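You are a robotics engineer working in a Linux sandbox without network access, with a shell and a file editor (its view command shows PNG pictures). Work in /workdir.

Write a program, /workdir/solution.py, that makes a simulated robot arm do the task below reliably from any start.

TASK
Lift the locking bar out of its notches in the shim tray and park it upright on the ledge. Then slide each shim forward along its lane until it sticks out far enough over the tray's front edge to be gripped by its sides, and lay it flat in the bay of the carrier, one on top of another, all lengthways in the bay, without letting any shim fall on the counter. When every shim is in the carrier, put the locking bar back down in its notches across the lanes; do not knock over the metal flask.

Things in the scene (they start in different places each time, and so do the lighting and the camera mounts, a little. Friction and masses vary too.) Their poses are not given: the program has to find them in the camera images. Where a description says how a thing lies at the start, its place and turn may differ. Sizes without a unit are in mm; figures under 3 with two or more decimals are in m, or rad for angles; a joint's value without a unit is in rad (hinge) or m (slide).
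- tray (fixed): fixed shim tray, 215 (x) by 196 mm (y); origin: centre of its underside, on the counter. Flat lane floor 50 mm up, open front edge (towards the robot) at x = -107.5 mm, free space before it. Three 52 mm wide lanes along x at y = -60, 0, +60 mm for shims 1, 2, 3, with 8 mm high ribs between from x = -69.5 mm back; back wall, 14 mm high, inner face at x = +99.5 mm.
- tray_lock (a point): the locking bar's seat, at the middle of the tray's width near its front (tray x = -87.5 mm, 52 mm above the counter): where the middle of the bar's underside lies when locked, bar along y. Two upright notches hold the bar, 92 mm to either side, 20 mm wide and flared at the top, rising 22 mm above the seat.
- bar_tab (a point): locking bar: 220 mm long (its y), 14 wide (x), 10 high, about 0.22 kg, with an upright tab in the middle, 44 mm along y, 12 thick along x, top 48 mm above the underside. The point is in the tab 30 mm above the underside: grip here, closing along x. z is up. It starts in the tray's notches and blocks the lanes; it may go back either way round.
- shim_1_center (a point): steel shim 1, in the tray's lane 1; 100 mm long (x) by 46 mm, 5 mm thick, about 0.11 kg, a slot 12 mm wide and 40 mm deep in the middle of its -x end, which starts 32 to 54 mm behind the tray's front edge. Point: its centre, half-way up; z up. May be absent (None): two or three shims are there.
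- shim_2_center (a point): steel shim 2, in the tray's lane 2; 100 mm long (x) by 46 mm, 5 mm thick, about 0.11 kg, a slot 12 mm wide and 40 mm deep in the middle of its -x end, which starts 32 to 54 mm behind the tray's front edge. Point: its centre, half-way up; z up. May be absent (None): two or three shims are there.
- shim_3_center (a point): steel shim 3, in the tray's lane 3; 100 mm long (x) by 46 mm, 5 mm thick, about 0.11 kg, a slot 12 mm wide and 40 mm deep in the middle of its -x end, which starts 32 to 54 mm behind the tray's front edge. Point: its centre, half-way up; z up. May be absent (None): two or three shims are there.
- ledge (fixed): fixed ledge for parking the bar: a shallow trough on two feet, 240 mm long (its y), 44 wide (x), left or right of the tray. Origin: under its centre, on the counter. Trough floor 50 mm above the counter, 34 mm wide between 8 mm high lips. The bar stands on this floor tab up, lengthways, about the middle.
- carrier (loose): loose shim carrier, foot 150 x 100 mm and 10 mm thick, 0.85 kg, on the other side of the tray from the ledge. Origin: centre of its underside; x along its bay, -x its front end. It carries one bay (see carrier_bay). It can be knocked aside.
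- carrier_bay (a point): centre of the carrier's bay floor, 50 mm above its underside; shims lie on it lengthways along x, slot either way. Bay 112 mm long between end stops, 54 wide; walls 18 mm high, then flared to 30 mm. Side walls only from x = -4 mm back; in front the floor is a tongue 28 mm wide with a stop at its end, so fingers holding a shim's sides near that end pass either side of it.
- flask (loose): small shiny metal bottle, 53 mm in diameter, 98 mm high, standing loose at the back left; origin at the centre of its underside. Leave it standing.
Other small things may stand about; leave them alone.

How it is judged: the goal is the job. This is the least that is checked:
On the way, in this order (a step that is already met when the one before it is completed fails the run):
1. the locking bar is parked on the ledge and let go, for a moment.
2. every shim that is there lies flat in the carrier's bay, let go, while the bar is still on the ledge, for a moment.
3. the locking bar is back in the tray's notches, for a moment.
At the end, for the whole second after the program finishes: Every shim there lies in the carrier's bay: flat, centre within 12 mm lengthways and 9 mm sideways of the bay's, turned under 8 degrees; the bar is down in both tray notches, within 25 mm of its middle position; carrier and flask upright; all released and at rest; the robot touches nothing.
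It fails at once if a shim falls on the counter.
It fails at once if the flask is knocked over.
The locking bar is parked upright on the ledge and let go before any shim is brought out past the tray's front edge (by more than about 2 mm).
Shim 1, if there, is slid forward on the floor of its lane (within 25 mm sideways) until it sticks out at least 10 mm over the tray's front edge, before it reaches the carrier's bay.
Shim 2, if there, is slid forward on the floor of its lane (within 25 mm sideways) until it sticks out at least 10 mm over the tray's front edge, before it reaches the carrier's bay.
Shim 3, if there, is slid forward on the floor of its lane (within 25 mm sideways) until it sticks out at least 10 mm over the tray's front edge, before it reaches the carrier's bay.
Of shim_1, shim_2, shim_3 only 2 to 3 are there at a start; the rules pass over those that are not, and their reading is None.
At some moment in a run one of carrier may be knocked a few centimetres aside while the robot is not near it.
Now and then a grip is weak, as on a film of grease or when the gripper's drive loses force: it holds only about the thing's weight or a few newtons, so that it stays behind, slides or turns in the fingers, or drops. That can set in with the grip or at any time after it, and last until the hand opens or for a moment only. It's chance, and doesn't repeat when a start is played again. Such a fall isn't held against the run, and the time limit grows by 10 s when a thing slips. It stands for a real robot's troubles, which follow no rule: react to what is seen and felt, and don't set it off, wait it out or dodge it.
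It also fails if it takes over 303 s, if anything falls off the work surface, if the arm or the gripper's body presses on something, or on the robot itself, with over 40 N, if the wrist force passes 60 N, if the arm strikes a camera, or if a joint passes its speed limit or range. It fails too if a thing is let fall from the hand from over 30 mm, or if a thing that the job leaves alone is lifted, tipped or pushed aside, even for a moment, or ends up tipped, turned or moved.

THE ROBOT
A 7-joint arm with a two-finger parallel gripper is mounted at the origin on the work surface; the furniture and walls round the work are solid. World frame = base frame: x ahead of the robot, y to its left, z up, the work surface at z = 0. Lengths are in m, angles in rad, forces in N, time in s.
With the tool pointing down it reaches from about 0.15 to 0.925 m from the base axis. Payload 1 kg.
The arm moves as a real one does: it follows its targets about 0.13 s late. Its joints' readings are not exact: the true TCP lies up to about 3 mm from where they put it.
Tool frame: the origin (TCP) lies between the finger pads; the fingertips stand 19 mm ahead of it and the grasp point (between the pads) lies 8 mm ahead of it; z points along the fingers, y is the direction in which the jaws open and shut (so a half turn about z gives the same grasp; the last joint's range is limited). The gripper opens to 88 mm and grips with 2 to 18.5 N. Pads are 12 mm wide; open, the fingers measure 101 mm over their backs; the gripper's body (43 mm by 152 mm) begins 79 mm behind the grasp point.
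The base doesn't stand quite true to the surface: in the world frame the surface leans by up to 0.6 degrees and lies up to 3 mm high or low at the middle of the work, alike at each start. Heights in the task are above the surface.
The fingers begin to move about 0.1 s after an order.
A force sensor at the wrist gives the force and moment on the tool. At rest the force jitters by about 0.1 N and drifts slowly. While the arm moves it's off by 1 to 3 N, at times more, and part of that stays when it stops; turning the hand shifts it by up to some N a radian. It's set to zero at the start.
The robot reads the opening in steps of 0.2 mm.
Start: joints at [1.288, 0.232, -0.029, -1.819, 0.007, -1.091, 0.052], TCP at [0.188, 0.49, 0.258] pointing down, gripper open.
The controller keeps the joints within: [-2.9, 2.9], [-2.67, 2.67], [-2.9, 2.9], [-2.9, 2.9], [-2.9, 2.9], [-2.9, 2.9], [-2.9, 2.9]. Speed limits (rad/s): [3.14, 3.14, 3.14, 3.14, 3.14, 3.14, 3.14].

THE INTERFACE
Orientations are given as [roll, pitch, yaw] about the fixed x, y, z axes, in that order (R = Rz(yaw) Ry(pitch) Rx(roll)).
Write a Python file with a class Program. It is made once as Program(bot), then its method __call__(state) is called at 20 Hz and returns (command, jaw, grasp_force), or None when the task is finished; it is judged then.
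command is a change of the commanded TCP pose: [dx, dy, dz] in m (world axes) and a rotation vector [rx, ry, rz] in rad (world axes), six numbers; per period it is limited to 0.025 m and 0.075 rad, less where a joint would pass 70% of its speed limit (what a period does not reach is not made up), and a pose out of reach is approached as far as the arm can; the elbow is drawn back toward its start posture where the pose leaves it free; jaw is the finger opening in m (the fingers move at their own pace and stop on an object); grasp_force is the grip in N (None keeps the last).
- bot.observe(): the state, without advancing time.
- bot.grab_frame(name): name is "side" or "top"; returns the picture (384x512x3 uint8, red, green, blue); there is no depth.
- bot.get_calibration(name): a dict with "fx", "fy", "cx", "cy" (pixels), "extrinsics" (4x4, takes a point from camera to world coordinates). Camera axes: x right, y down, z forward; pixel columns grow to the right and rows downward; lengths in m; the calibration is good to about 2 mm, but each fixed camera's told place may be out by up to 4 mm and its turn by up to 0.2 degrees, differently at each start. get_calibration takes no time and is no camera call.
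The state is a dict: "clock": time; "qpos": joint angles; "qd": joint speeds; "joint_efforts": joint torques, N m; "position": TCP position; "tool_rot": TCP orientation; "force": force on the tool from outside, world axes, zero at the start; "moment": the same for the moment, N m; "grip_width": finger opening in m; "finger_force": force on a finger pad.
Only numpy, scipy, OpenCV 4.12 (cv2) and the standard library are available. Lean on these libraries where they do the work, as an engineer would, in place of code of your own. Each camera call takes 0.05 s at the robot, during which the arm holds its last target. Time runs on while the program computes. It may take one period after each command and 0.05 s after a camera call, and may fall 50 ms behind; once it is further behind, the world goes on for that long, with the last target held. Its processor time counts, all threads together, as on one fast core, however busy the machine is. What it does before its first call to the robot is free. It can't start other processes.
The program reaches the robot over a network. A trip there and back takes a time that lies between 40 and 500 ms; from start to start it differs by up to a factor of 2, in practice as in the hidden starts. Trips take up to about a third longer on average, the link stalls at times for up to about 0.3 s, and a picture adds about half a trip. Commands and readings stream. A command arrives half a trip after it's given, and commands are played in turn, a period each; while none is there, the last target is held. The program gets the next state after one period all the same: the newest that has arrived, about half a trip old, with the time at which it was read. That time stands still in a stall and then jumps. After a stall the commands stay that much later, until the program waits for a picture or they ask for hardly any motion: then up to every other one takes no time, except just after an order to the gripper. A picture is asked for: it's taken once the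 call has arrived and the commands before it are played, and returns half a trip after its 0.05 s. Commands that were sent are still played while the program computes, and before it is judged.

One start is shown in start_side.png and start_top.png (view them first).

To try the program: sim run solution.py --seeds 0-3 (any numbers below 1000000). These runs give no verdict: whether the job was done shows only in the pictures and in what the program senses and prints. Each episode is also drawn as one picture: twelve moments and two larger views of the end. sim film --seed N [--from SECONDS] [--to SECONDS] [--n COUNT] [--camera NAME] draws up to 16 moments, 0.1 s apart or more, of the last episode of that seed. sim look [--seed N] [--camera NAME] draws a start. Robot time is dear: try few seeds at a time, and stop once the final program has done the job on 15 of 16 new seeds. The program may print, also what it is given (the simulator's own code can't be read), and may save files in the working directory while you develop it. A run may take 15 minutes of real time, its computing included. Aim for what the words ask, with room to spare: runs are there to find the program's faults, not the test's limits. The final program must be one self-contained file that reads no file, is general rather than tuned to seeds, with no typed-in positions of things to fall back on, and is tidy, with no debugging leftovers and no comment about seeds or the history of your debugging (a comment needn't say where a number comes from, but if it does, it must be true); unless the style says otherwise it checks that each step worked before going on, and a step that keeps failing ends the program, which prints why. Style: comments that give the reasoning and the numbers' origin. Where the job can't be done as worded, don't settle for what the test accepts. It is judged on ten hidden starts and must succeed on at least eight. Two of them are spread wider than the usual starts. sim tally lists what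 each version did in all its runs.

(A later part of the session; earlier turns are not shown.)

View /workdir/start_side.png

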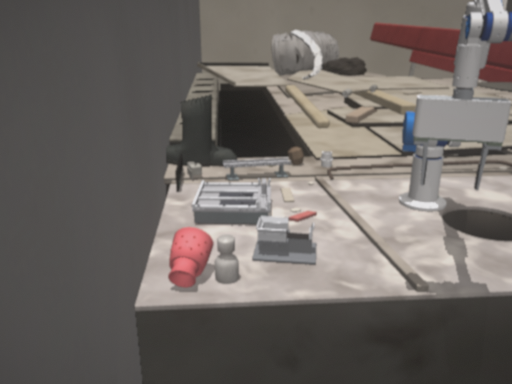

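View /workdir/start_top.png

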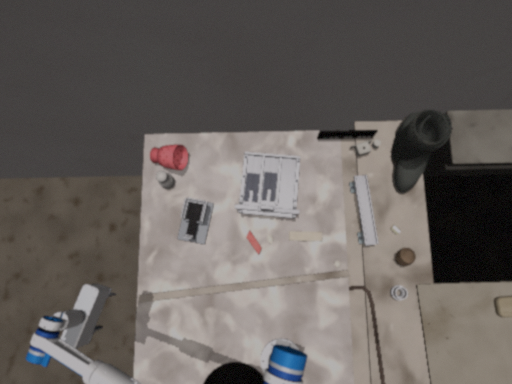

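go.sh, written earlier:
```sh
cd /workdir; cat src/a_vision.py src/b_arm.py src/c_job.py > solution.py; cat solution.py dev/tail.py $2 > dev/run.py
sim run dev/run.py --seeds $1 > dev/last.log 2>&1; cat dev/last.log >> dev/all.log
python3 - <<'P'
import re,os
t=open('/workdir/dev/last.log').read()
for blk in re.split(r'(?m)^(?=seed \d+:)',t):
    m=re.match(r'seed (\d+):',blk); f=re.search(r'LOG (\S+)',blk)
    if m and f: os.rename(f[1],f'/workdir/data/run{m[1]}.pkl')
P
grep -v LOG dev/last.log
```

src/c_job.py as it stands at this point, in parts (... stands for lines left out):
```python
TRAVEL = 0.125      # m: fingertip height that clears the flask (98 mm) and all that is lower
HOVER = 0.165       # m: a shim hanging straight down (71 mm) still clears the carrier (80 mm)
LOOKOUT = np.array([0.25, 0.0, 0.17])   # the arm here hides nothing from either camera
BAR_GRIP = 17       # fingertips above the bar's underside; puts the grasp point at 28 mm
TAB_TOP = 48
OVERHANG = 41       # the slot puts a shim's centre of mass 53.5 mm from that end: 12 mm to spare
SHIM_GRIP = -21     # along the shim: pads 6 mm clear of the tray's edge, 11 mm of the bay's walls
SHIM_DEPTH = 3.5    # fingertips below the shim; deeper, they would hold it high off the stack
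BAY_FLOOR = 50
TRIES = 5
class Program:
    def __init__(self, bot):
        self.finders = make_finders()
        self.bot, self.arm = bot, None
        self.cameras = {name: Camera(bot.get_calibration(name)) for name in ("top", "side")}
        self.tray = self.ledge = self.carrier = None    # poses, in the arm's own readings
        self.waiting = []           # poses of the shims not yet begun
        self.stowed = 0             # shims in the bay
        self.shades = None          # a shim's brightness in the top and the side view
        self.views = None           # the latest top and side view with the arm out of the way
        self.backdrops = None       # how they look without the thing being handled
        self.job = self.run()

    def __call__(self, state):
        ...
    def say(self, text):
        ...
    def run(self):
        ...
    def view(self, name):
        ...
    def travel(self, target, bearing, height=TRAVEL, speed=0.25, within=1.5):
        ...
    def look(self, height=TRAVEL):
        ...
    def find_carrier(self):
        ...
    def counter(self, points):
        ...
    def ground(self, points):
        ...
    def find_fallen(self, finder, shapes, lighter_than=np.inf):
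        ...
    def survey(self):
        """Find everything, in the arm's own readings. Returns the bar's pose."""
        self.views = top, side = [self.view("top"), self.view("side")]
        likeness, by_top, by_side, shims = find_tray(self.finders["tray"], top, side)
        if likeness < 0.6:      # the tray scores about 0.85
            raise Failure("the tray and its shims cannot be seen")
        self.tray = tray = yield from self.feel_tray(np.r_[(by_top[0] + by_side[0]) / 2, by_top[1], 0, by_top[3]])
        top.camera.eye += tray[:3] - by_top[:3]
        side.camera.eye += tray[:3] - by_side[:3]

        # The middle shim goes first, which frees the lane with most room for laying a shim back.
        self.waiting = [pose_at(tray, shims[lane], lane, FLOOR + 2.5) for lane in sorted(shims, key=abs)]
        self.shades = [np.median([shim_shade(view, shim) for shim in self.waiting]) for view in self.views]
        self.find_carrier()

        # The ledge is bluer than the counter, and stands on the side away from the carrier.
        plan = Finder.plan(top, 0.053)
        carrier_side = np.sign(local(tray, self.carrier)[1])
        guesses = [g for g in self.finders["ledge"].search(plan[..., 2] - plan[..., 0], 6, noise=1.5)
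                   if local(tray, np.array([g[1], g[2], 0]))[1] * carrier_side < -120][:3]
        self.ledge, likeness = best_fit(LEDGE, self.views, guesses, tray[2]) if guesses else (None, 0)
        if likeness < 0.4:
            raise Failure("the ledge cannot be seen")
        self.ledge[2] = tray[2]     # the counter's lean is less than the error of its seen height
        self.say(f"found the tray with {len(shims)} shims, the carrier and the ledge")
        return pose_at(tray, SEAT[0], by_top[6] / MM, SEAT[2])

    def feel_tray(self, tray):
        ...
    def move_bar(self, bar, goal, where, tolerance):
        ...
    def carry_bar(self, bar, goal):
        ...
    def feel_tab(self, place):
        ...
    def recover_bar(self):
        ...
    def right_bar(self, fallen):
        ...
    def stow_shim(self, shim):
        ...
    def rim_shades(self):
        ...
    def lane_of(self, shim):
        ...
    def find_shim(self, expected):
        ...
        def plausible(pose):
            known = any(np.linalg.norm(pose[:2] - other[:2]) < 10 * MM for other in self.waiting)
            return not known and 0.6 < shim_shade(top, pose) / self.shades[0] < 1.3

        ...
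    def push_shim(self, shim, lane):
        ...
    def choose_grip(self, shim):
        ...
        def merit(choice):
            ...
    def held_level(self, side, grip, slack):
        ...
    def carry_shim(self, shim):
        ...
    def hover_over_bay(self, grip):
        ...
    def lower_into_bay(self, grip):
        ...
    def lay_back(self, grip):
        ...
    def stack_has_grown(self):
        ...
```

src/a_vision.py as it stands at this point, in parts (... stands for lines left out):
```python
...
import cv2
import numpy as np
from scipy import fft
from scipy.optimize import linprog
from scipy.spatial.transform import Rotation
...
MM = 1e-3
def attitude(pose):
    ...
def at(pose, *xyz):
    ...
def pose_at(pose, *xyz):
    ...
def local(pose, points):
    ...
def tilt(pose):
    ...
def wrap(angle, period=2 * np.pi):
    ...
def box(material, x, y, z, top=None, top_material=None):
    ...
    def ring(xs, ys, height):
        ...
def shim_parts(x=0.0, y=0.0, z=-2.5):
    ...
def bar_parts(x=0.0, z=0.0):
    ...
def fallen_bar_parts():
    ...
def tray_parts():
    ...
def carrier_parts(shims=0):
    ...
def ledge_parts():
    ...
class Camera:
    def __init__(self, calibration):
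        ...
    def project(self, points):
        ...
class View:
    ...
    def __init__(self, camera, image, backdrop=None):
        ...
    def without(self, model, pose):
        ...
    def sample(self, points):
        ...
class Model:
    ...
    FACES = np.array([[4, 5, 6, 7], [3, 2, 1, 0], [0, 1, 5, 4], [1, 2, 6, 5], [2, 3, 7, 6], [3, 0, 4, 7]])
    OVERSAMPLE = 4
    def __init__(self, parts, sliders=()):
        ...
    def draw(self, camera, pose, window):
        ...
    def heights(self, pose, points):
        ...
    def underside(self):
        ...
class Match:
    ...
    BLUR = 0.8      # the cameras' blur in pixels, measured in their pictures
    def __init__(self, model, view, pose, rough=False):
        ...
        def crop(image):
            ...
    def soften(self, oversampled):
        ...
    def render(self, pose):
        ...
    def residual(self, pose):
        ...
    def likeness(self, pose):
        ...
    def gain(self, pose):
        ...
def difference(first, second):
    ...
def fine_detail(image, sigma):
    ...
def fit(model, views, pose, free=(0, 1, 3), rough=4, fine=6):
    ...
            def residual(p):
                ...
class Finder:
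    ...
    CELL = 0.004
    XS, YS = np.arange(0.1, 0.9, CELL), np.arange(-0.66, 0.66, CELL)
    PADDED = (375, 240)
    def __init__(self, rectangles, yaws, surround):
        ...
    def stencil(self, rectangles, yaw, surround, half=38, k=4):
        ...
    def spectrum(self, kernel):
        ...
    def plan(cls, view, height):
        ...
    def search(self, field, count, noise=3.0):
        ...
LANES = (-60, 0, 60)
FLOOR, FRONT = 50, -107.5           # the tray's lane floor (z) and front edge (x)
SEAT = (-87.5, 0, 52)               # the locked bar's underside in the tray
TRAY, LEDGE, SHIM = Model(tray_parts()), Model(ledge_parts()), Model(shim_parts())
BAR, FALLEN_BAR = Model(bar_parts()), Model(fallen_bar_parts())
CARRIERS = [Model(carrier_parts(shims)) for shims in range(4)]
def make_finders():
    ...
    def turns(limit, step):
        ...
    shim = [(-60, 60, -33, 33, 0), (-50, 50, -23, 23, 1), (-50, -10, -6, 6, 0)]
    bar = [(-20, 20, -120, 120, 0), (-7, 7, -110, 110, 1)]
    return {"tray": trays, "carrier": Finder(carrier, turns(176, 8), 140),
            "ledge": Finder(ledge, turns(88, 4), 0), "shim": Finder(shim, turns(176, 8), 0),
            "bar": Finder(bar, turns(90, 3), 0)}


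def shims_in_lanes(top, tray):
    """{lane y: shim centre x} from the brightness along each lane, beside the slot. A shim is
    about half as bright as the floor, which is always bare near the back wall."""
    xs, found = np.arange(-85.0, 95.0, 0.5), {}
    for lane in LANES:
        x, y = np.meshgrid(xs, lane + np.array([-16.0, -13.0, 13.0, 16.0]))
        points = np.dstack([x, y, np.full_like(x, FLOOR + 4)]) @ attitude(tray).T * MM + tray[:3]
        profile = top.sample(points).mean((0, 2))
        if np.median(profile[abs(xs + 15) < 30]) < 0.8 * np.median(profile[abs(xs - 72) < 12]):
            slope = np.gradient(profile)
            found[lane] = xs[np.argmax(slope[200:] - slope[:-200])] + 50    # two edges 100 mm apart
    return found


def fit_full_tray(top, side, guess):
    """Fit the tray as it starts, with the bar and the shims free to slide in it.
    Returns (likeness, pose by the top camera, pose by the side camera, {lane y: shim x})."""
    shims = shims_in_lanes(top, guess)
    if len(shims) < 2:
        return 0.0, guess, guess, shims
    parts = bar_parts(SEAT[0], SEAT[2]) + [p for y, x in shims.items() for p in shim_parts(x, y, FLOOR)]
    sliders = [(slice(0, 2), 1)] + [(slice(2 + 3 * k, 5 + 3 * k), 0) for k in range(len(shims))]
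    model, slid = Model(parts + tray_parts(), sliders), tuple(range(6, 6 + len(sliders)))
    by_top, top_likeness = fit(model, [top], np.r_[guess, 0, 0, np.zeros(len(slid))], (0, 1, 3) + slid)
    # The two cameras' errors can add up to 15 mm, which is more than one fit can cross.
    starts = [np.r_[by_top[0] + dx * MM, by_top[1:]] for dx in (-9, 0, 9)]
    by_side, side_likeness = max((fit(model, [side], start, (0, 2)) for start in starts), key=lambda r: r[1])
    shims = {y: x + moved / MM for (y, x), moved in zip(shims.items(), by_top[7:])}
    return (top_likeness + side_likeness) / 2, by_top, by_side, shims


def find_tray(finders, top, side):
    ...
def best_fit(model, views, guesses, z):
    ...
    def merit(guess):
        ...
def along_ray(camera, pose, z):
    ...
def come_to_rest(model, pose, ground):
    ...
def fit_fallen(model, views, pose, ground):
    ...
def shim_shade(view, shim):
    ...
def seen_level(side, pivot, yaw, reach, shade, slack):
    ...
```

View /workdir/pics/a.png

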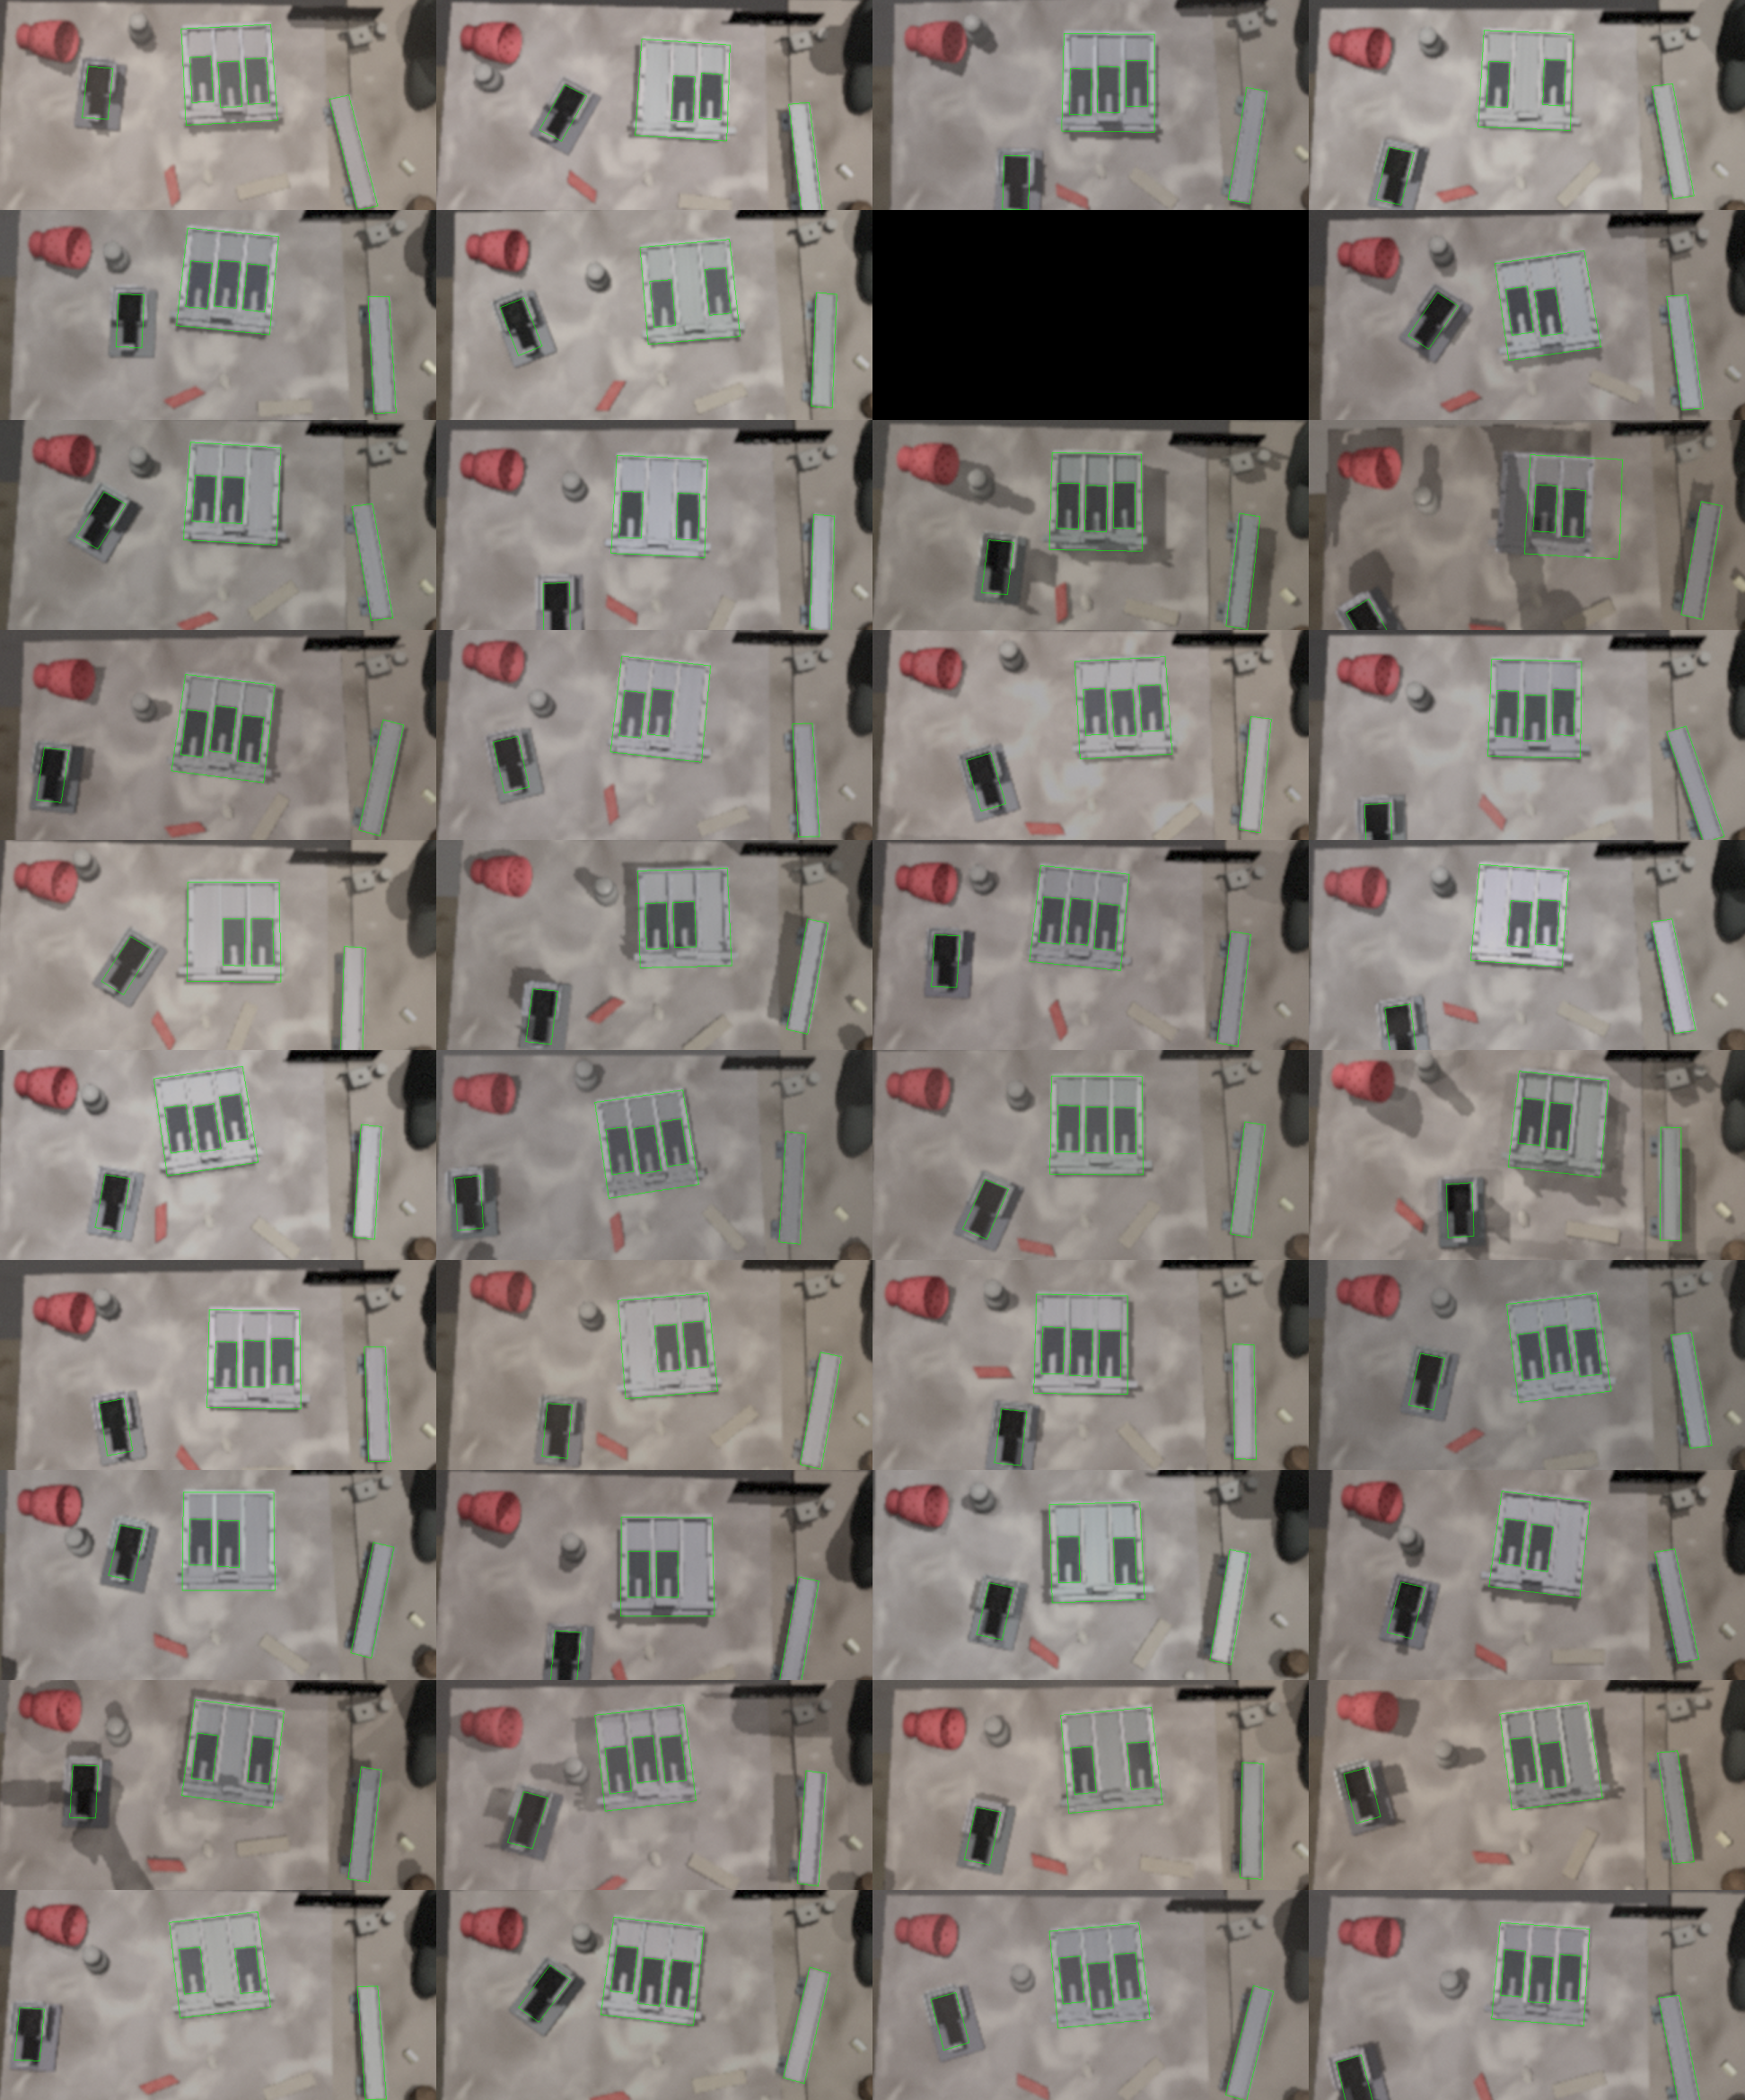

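```bash
cd /workdir; python3 - <<'E'
import pickle,cv2,numpy as np
up=lambda a,k:cv2.resize(a,None,fx=k,fy=k,interpolation=cv2.INTER_CUBIC)[...,::-1]
r=[]
for s in(106,111,136):
    d=pickle.load(open(f'data/s{s}.pkl','rb')); r.append(np.vstack([up(d['top'][0][120:320,130:390],2.4),up(d['side'][0][120:320,150:410],2.4)]))
d=pickle.load(open('data/run24.pkl','rb')); q=[]
for t,n in((47,'top'),(148,'top'),(148,'side')):
    I=min([p for p in d['pics'] if p[1]==n],key=lambda p:abs(p[0]-t))[2]
    q.append(up(I[215:295,130:208] if n=='top' else I[210:290,325:403],8))
cv2.imwrite('pics/a.png',np.vstack([np.hstack(r),np.hstack(q)]))
print(d['vars'])
E
python3 dev/pl.py 24 169 177
```

View /workdir/pics/a.png

View /workdir/pics/tr.png

```text
{'tray': array([ 0.58044578, -0.04357356, -0.00387692, -0.05579947]), 'ledge': array([ 0.47363051, -0.30124425, -0.00387692,  1.43805506]), 'carrier': array([ 0.32609248,  0.35114949, -0.00391005,  0.26710881]), 'stowed': 1, 'was': True, 'count': 3}
```

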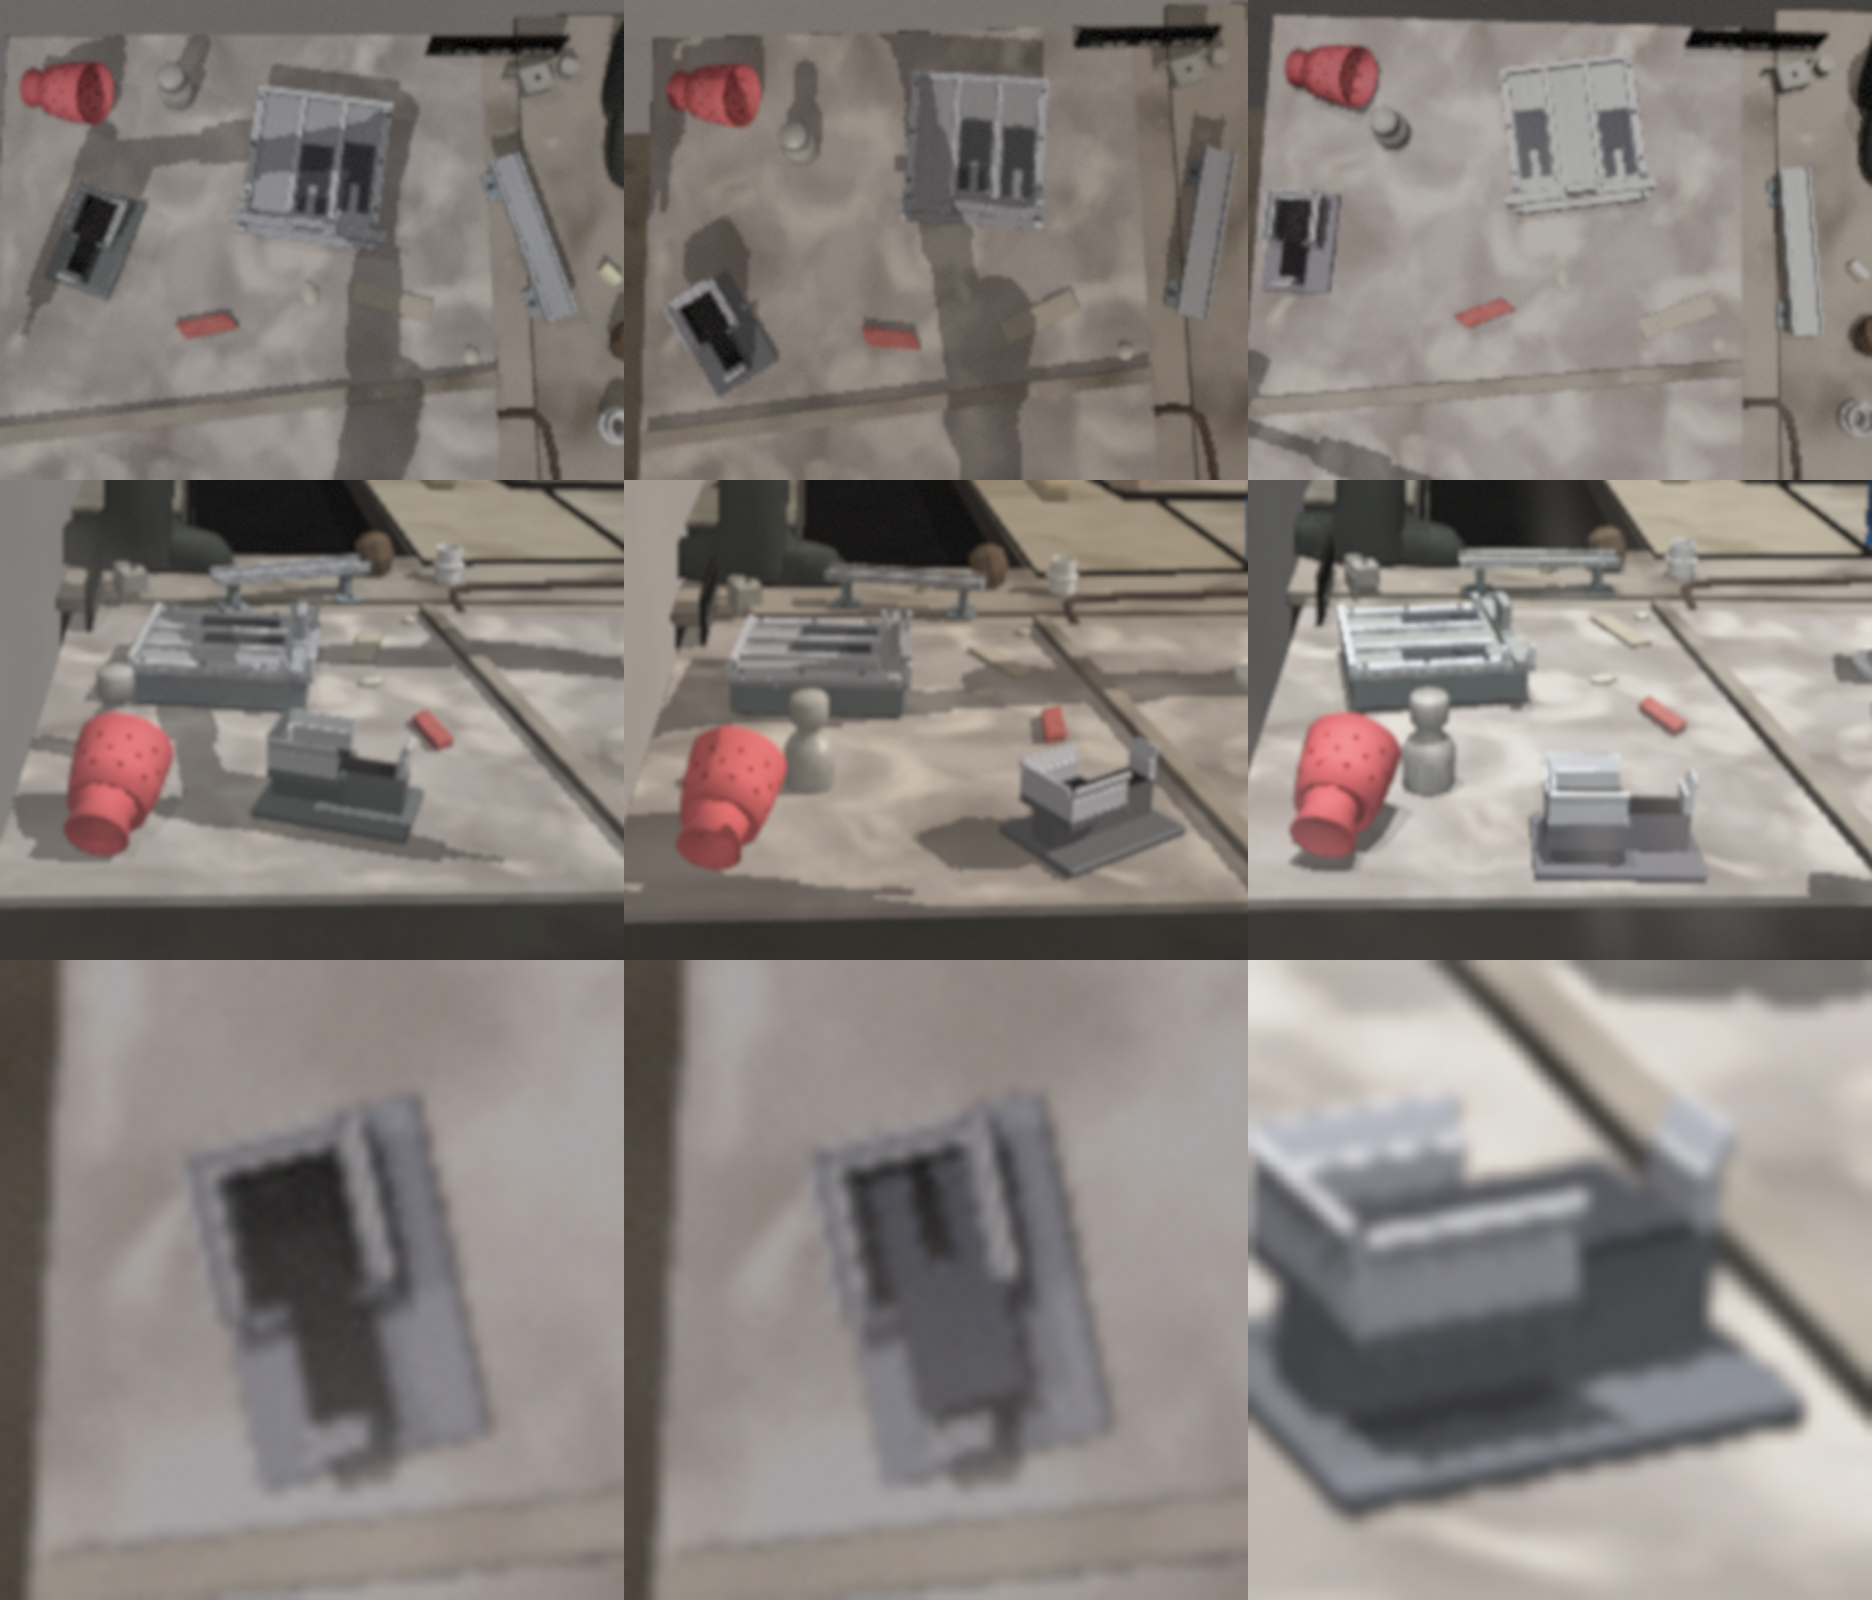

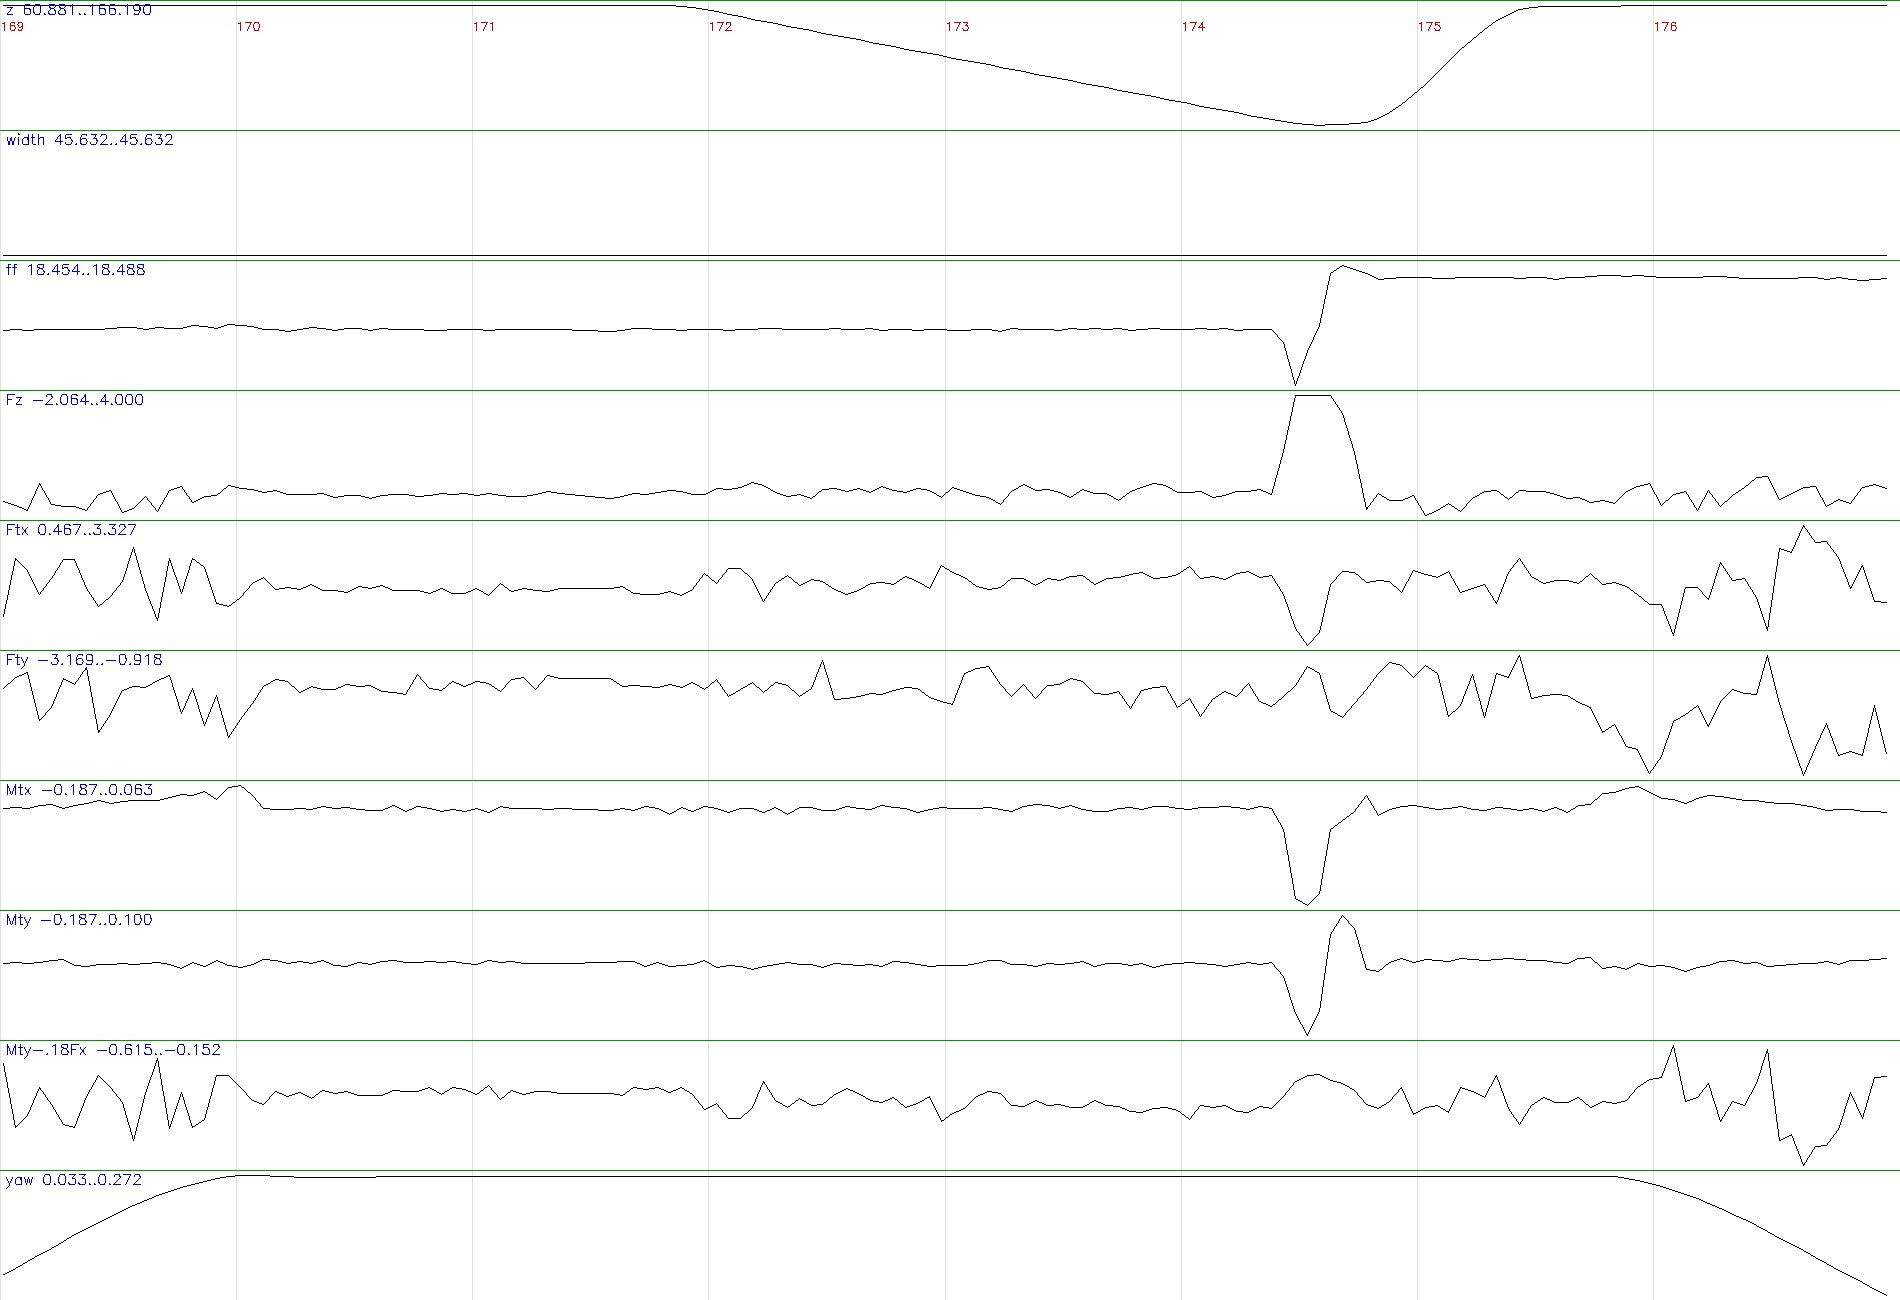

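```bash
cd /workdir; python3 - <<'E'
s=open('src/c_job.py').read()
def rep(a,b):
    global s
    assert a in s,a
    s=s.replace(a,b)
rep('''        self.views = top, side = [self.view("top"), self.view("side")]
        likeness, by_top, by_side, shims = find_tray(self.finders["tray"], top, side)
        if likeness < 0.6:      # the tray scores about 0.85
            raise Failure("the tray and its shims cannot be seen")
''','''        # The arm's shadow may lie across the tray. Keeping each pixel's brightest value over
        # pictures with the arm in different places takes it out.
        top, side = self.view("top"), self.view("side")
        for aside in (0.0, -0.25):
            yield from self.travel(LOOKOUT + [0.2 * aside, aside, 0], np.array([2 * aside, 0, 0]), within=5)
            self.views = [self.view("top"), self.view("side")]
            top.image, side.image = (np.maximum(a.image, b.image) for a, b in zip((top, side), self.views))
            likeness, by_top, by_side, shims = find_tray(self.finders["tray"], top, side)
            if likeness > 0.76:     # in even light the tray scores about 0.85; a lane off, 0.65
                break
        if likeness < 0.55:
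            raise Failure("the tray and its shims cannot be seen")
''')
rep("[np.median([shim_shade(view, shim) for shim in self.waiting]) for view in self.views]","[max(shim_shade(view, shim) for shim in self.waiting) for view in (top, side)]")
rep("best_fit(LEDGE, self.views, guesses","best_fit(LEDGE, [top, side], guesses")
rep("0.6 < shim_shade(top, pose) / self.shades[0] < 1.3","0.5 < shim_shade(top, pose) / self.shades[0] < 1.3")
rep("self.shades = None          # a shim's brightness in","self.shades = None          # a lit shim's brightness in")
open('src/c_job.py','w').write(s)
s=open('src/a_vision.py').read()
a=s.index("def shims_in_lanes"); b=s.index("def fit_full_tray")
s=s[:a]+'''def shims_in_lanes(top, tray):
    """{lane y: shim centre x} from the brightness along each lane. A shim is about half as bright
    as the floor. Unlike a shadow, it is darker than the floor both behind it and in its slot,
    which wherever it starts includes x = -53 to -36."""
    xs, found = np.arange(-85.0, 95.0, 0.5), {}
    for lane in LANES:
        x, y = np.meshgrid(xs, lane + np.array([-16.0, -13.0, 13.0, 16.0, -2.0, 0.0, 2.0]))
        points = np.dstack([x, y, np.full_like(x, FLOOR + 4)]) @ attitude(tray).T * MM + tray[:3]
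        rows = top.sample(points).mean(2)
        sides, slot = rows[:4].mean(0), abs(xs + 45) < 7
        if (np.median(sides[abs(xs + 15) < 30]) < 0.85 * np.median(sides[abs(xs - 72) < 12])
                and sides[slot].mean() < 0.92 * rows[4:, slot].mean(1).max()):
            slope = np.gradient(np.log(sides))
            found[lane] = xs[np.argmax((slope[200:] - slope[:-200])[:90])] + 50     # ends 100 mm apart
    return found


'''+s[b:]
open('src/a_vision.py','w').write(s)
E
cat > dev/f3.py <<'E'

_Q=Program
_ft=find_tray
def find_tray(*a):
    r=_ft(*a); print('   tray', round(r[0],2), F(r[1]), list(r[3])); Program.bt=r[1]; return r
class Program(_Q):
    def run(s):
        yield from s.survey(); arm=s.arm
        print('   felt-top',F(s.tray)-F(s.bt))
        yield from s.look(); c=s.carrier
        arm.jaw=.05
        yield from s.travel(at(c,-30,0,90),arm.facing(c,either_way=False))
        yield from arm.creep(at(c,-30,0,18),.04)
        t=yield from arm.creep(at(c,-30,0,0),.008)
        yield from arm.move(at(c,-30,0,20))
        yield from arm.fingers(0,8); yield from arm.wait(.3); p=arm.tip; w=arm.width
        yield from arm.fingers(50); yield from s.look()
        ct,_=fit(CARRIERS[0],s.views[:1],np.r_[s.carrier[:2],t[2]-.01,s.carrier[3]])
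        print('   carrier',F(c),'foot',local(c,t)[2]-10,'w',w,'pinch',local(c,p)[1],local(s.carrier,p)[1],'toponly',local(ct,p)[1],local(s.carrier,ct))
E
bash dev/go.sh 106,111,24,136,123,132,112,128 dev/f3.py | grep -v -e drawn -e peaks -e printed
```

```text
seed 106: ran (36.47 s, 2.38 s of it while the program computed)
       tray 0.77 [571.6  17.7   0.   -8.3] [-60, 0]
     17.8 s: found the tray with 2 shims, the carrier and the ledge
       felt-top [ 2.9  0.1 -3.6  0. ]
       carrier [476.8 337.2  -3.6 -20. ] foot 2.581142360042591 w 28.024 pinch 0.17244660032425116 1.788692950186704 toponly 2.280961025189275 [ 0.6 -0.5  2.7]
seed 111: ran (37.18 s, 2.36 s of it while the program computed)
       tray 0.77 [596.4   1.3   0.   -5.2] [-60, 0]
     17.4 s: found the tray with 2 shims, the carrier and the ledge
       felt-top [ 0.9  1.6 -3.7  0. ]
     35.2 s: the carrier has been moved
    Traceback (most recent call last):
      File "/workdir/dev/run.py", line 1138, in __call__
        try: r = _P.__call__(s, st)
                 ~~~~~~~~~~~^^^^^^^
      File "/workdir/dev/run.py", line 671, in __call__
        command = next(self.job)
      File "/workdir/dev/run.py", line 1162, in run
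        yield from arm.fingers(50); yield from s.look()
                                    ^^^^^^^^^^^^^^^^^^^
      File "/workdir/dev/run.py", line 709, in look
        self.find_carrier()
        ~~~~~~~~~~~~~~~~~^^
      File "/workdir/dev/run.py", line 722, in find_carrier
        for view, backdrop in zip(self.views, self.backdrops)]
                              ~~~^^^^^^^^^^^^^^^^^^^^^^^^^^^^
    TypeError: 'NoneType' object is not iterable
    
seed 24: ran (38.08 s, 2.91 s of it while the program computed)
       tray 0.85 [575.2 -33.7   0.   -3.2] [-60, 0]
     18.1 s: found the tray with 2 shims, the carrier and the ledge
       felt-top [ 5.2 -9.9 -3.9  0. ]
       carrier [385.2 331.2  -3.4  12.9] foot 2.2792718823257943 w 28.024 pinch 0.16854763899126476 4.830967721937938 toponly 3.7999015533330525 [1.5 1.1 2.4]
seed 136: ran (37.92 s, 2.64 s of it while the program computed)
       tray 0.87 [610.1  24.8   0.    8.6] [-60, 60]
     16.9 s: found the tray with 2 shims, the carrier and the ledge
       felt-top [-1.3 -7.8 -3.4  0. ]
     35.6 s: the carrier has been moved
    Traceback (most recent call last):
      File "/workdir/dev/run.py", line 1138, in __call__
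        try: r = _P.__call__(s, st)
                 ~~~~~~~~~~~^^^^^^^
      File "/workdir/dev/run.py", line 671, in __call__
        command = next(self.job)
      File "/workdir/dev/run.py", line 1162, in run
        yield from arm.fingers(50); yield from s.look()
                                    ^^^^^^^^^^^^^^^^^^^
      File "/workdir/dev/run.py", line 709, in look
        self.find_carrier()
        ~~~~~~~~~~~~~~~~~^^
      File "/workdir/dev/run.py", line 722, in find_carrier
        for view, backdrop in zip(self.views, self.backdrops)]
                              ~~~^^^^^^^^^^^^^^^^^^^^^^^^^^^^
    TypeError: 'NoneType' object is not iterable
    
seed 123: ran (35.46 s, 2.2 s of it while the program computed)
       tray 0.82 [603.7 -39.9   0.   -5.1] [0, 60]
     17.9 s: found the tray with 2 shims, the carrier and the ledge
       felt-top [-0.5 -7.6 -4.   0. ]
       carrier [413.1 158.7  -2.7   4.1] foot 0.43638644581258923 w 28.024 pinch 0.2782070977866608 3.123728243371145 toponly 3.776722516747329 [-0.2  0.   0.6]
seed 132: ran (35.77 s, 2.12 s of it while the program computed)
       tray 0.86 [608.7 -22.5   0.   -5.8] [-60, 60]
     17.4 s: found the tray with 2 shims, the carrier and the ledge
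       felt-top [-2.1  1.2 -3.9  0. ]
       carrier [512.9 295.7  -3.1   0.5] foot 1.6804821361536852 w 28.024 pinch 0.18549419132262446 0.6419708031352345 toponly 0.8602101786736867 [ 1.3 -0.5  1.7]
seed 112: ran (39.43 s, 3.52 s of it while the program computed)
       tray 0.86 [575.5  38.4   0.   -8.1] [-60, 0, 60]
     18.8 s: found the tray with 3 shims, the carrier and the ledge
       felt-top [-0.4 -6.8 -3.4  0. ]
     37.1 s: the carrier has been moved
    Traceback (most recent call last):
      File "/workdir/dev/run.py", line 1138, in __call__
        try: r = _P.__call__(s, st)
                 ~~~~~~~~~~~^^^^^^^
      File "/workdir/dev/run.py", line 671, in __call__
        command = next(self.job)
      File "/workdir/dev/run.py", line 1162, in run
        yield from arm.fingers(50); yield from s.look()
                                    ^^^^^^^^^^^^^^^^^^^
      File "/workdir/dev/run.py", line 709, in look
        self.find_carrier()
        ~~~~~~~~~~~~~~~~~^^
      File "/workdir/dev/run.py", line 722, in find_carrier
        for view, backdrop in zip(self.views, self.backdrops)]
                              ~~~^^^^^^^^^^^^^^^^^^^^^^^^^^^^
    TypeError: 'NoneType' object is not iterable
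    
seed 128: ran (35.91 s, 2.64 s of it while the program computed)
       tray 0.82 [600.1  -2.7   0.   -1.5] [0, 60]
     18.0 s: found the tray with 2 shims, the carrier and the ledge
       felt-top [ 2.1 -2.9 -3.7  0. ]
       carrier [581.1 212.3  -2.9 -12.8] foot 0.8908820661082331 w 28.024 pinch 0.32994458356074313 0.6748004353590485 toponly 0.587010547076518 [0.8 0.1 0.8]
8 run
```

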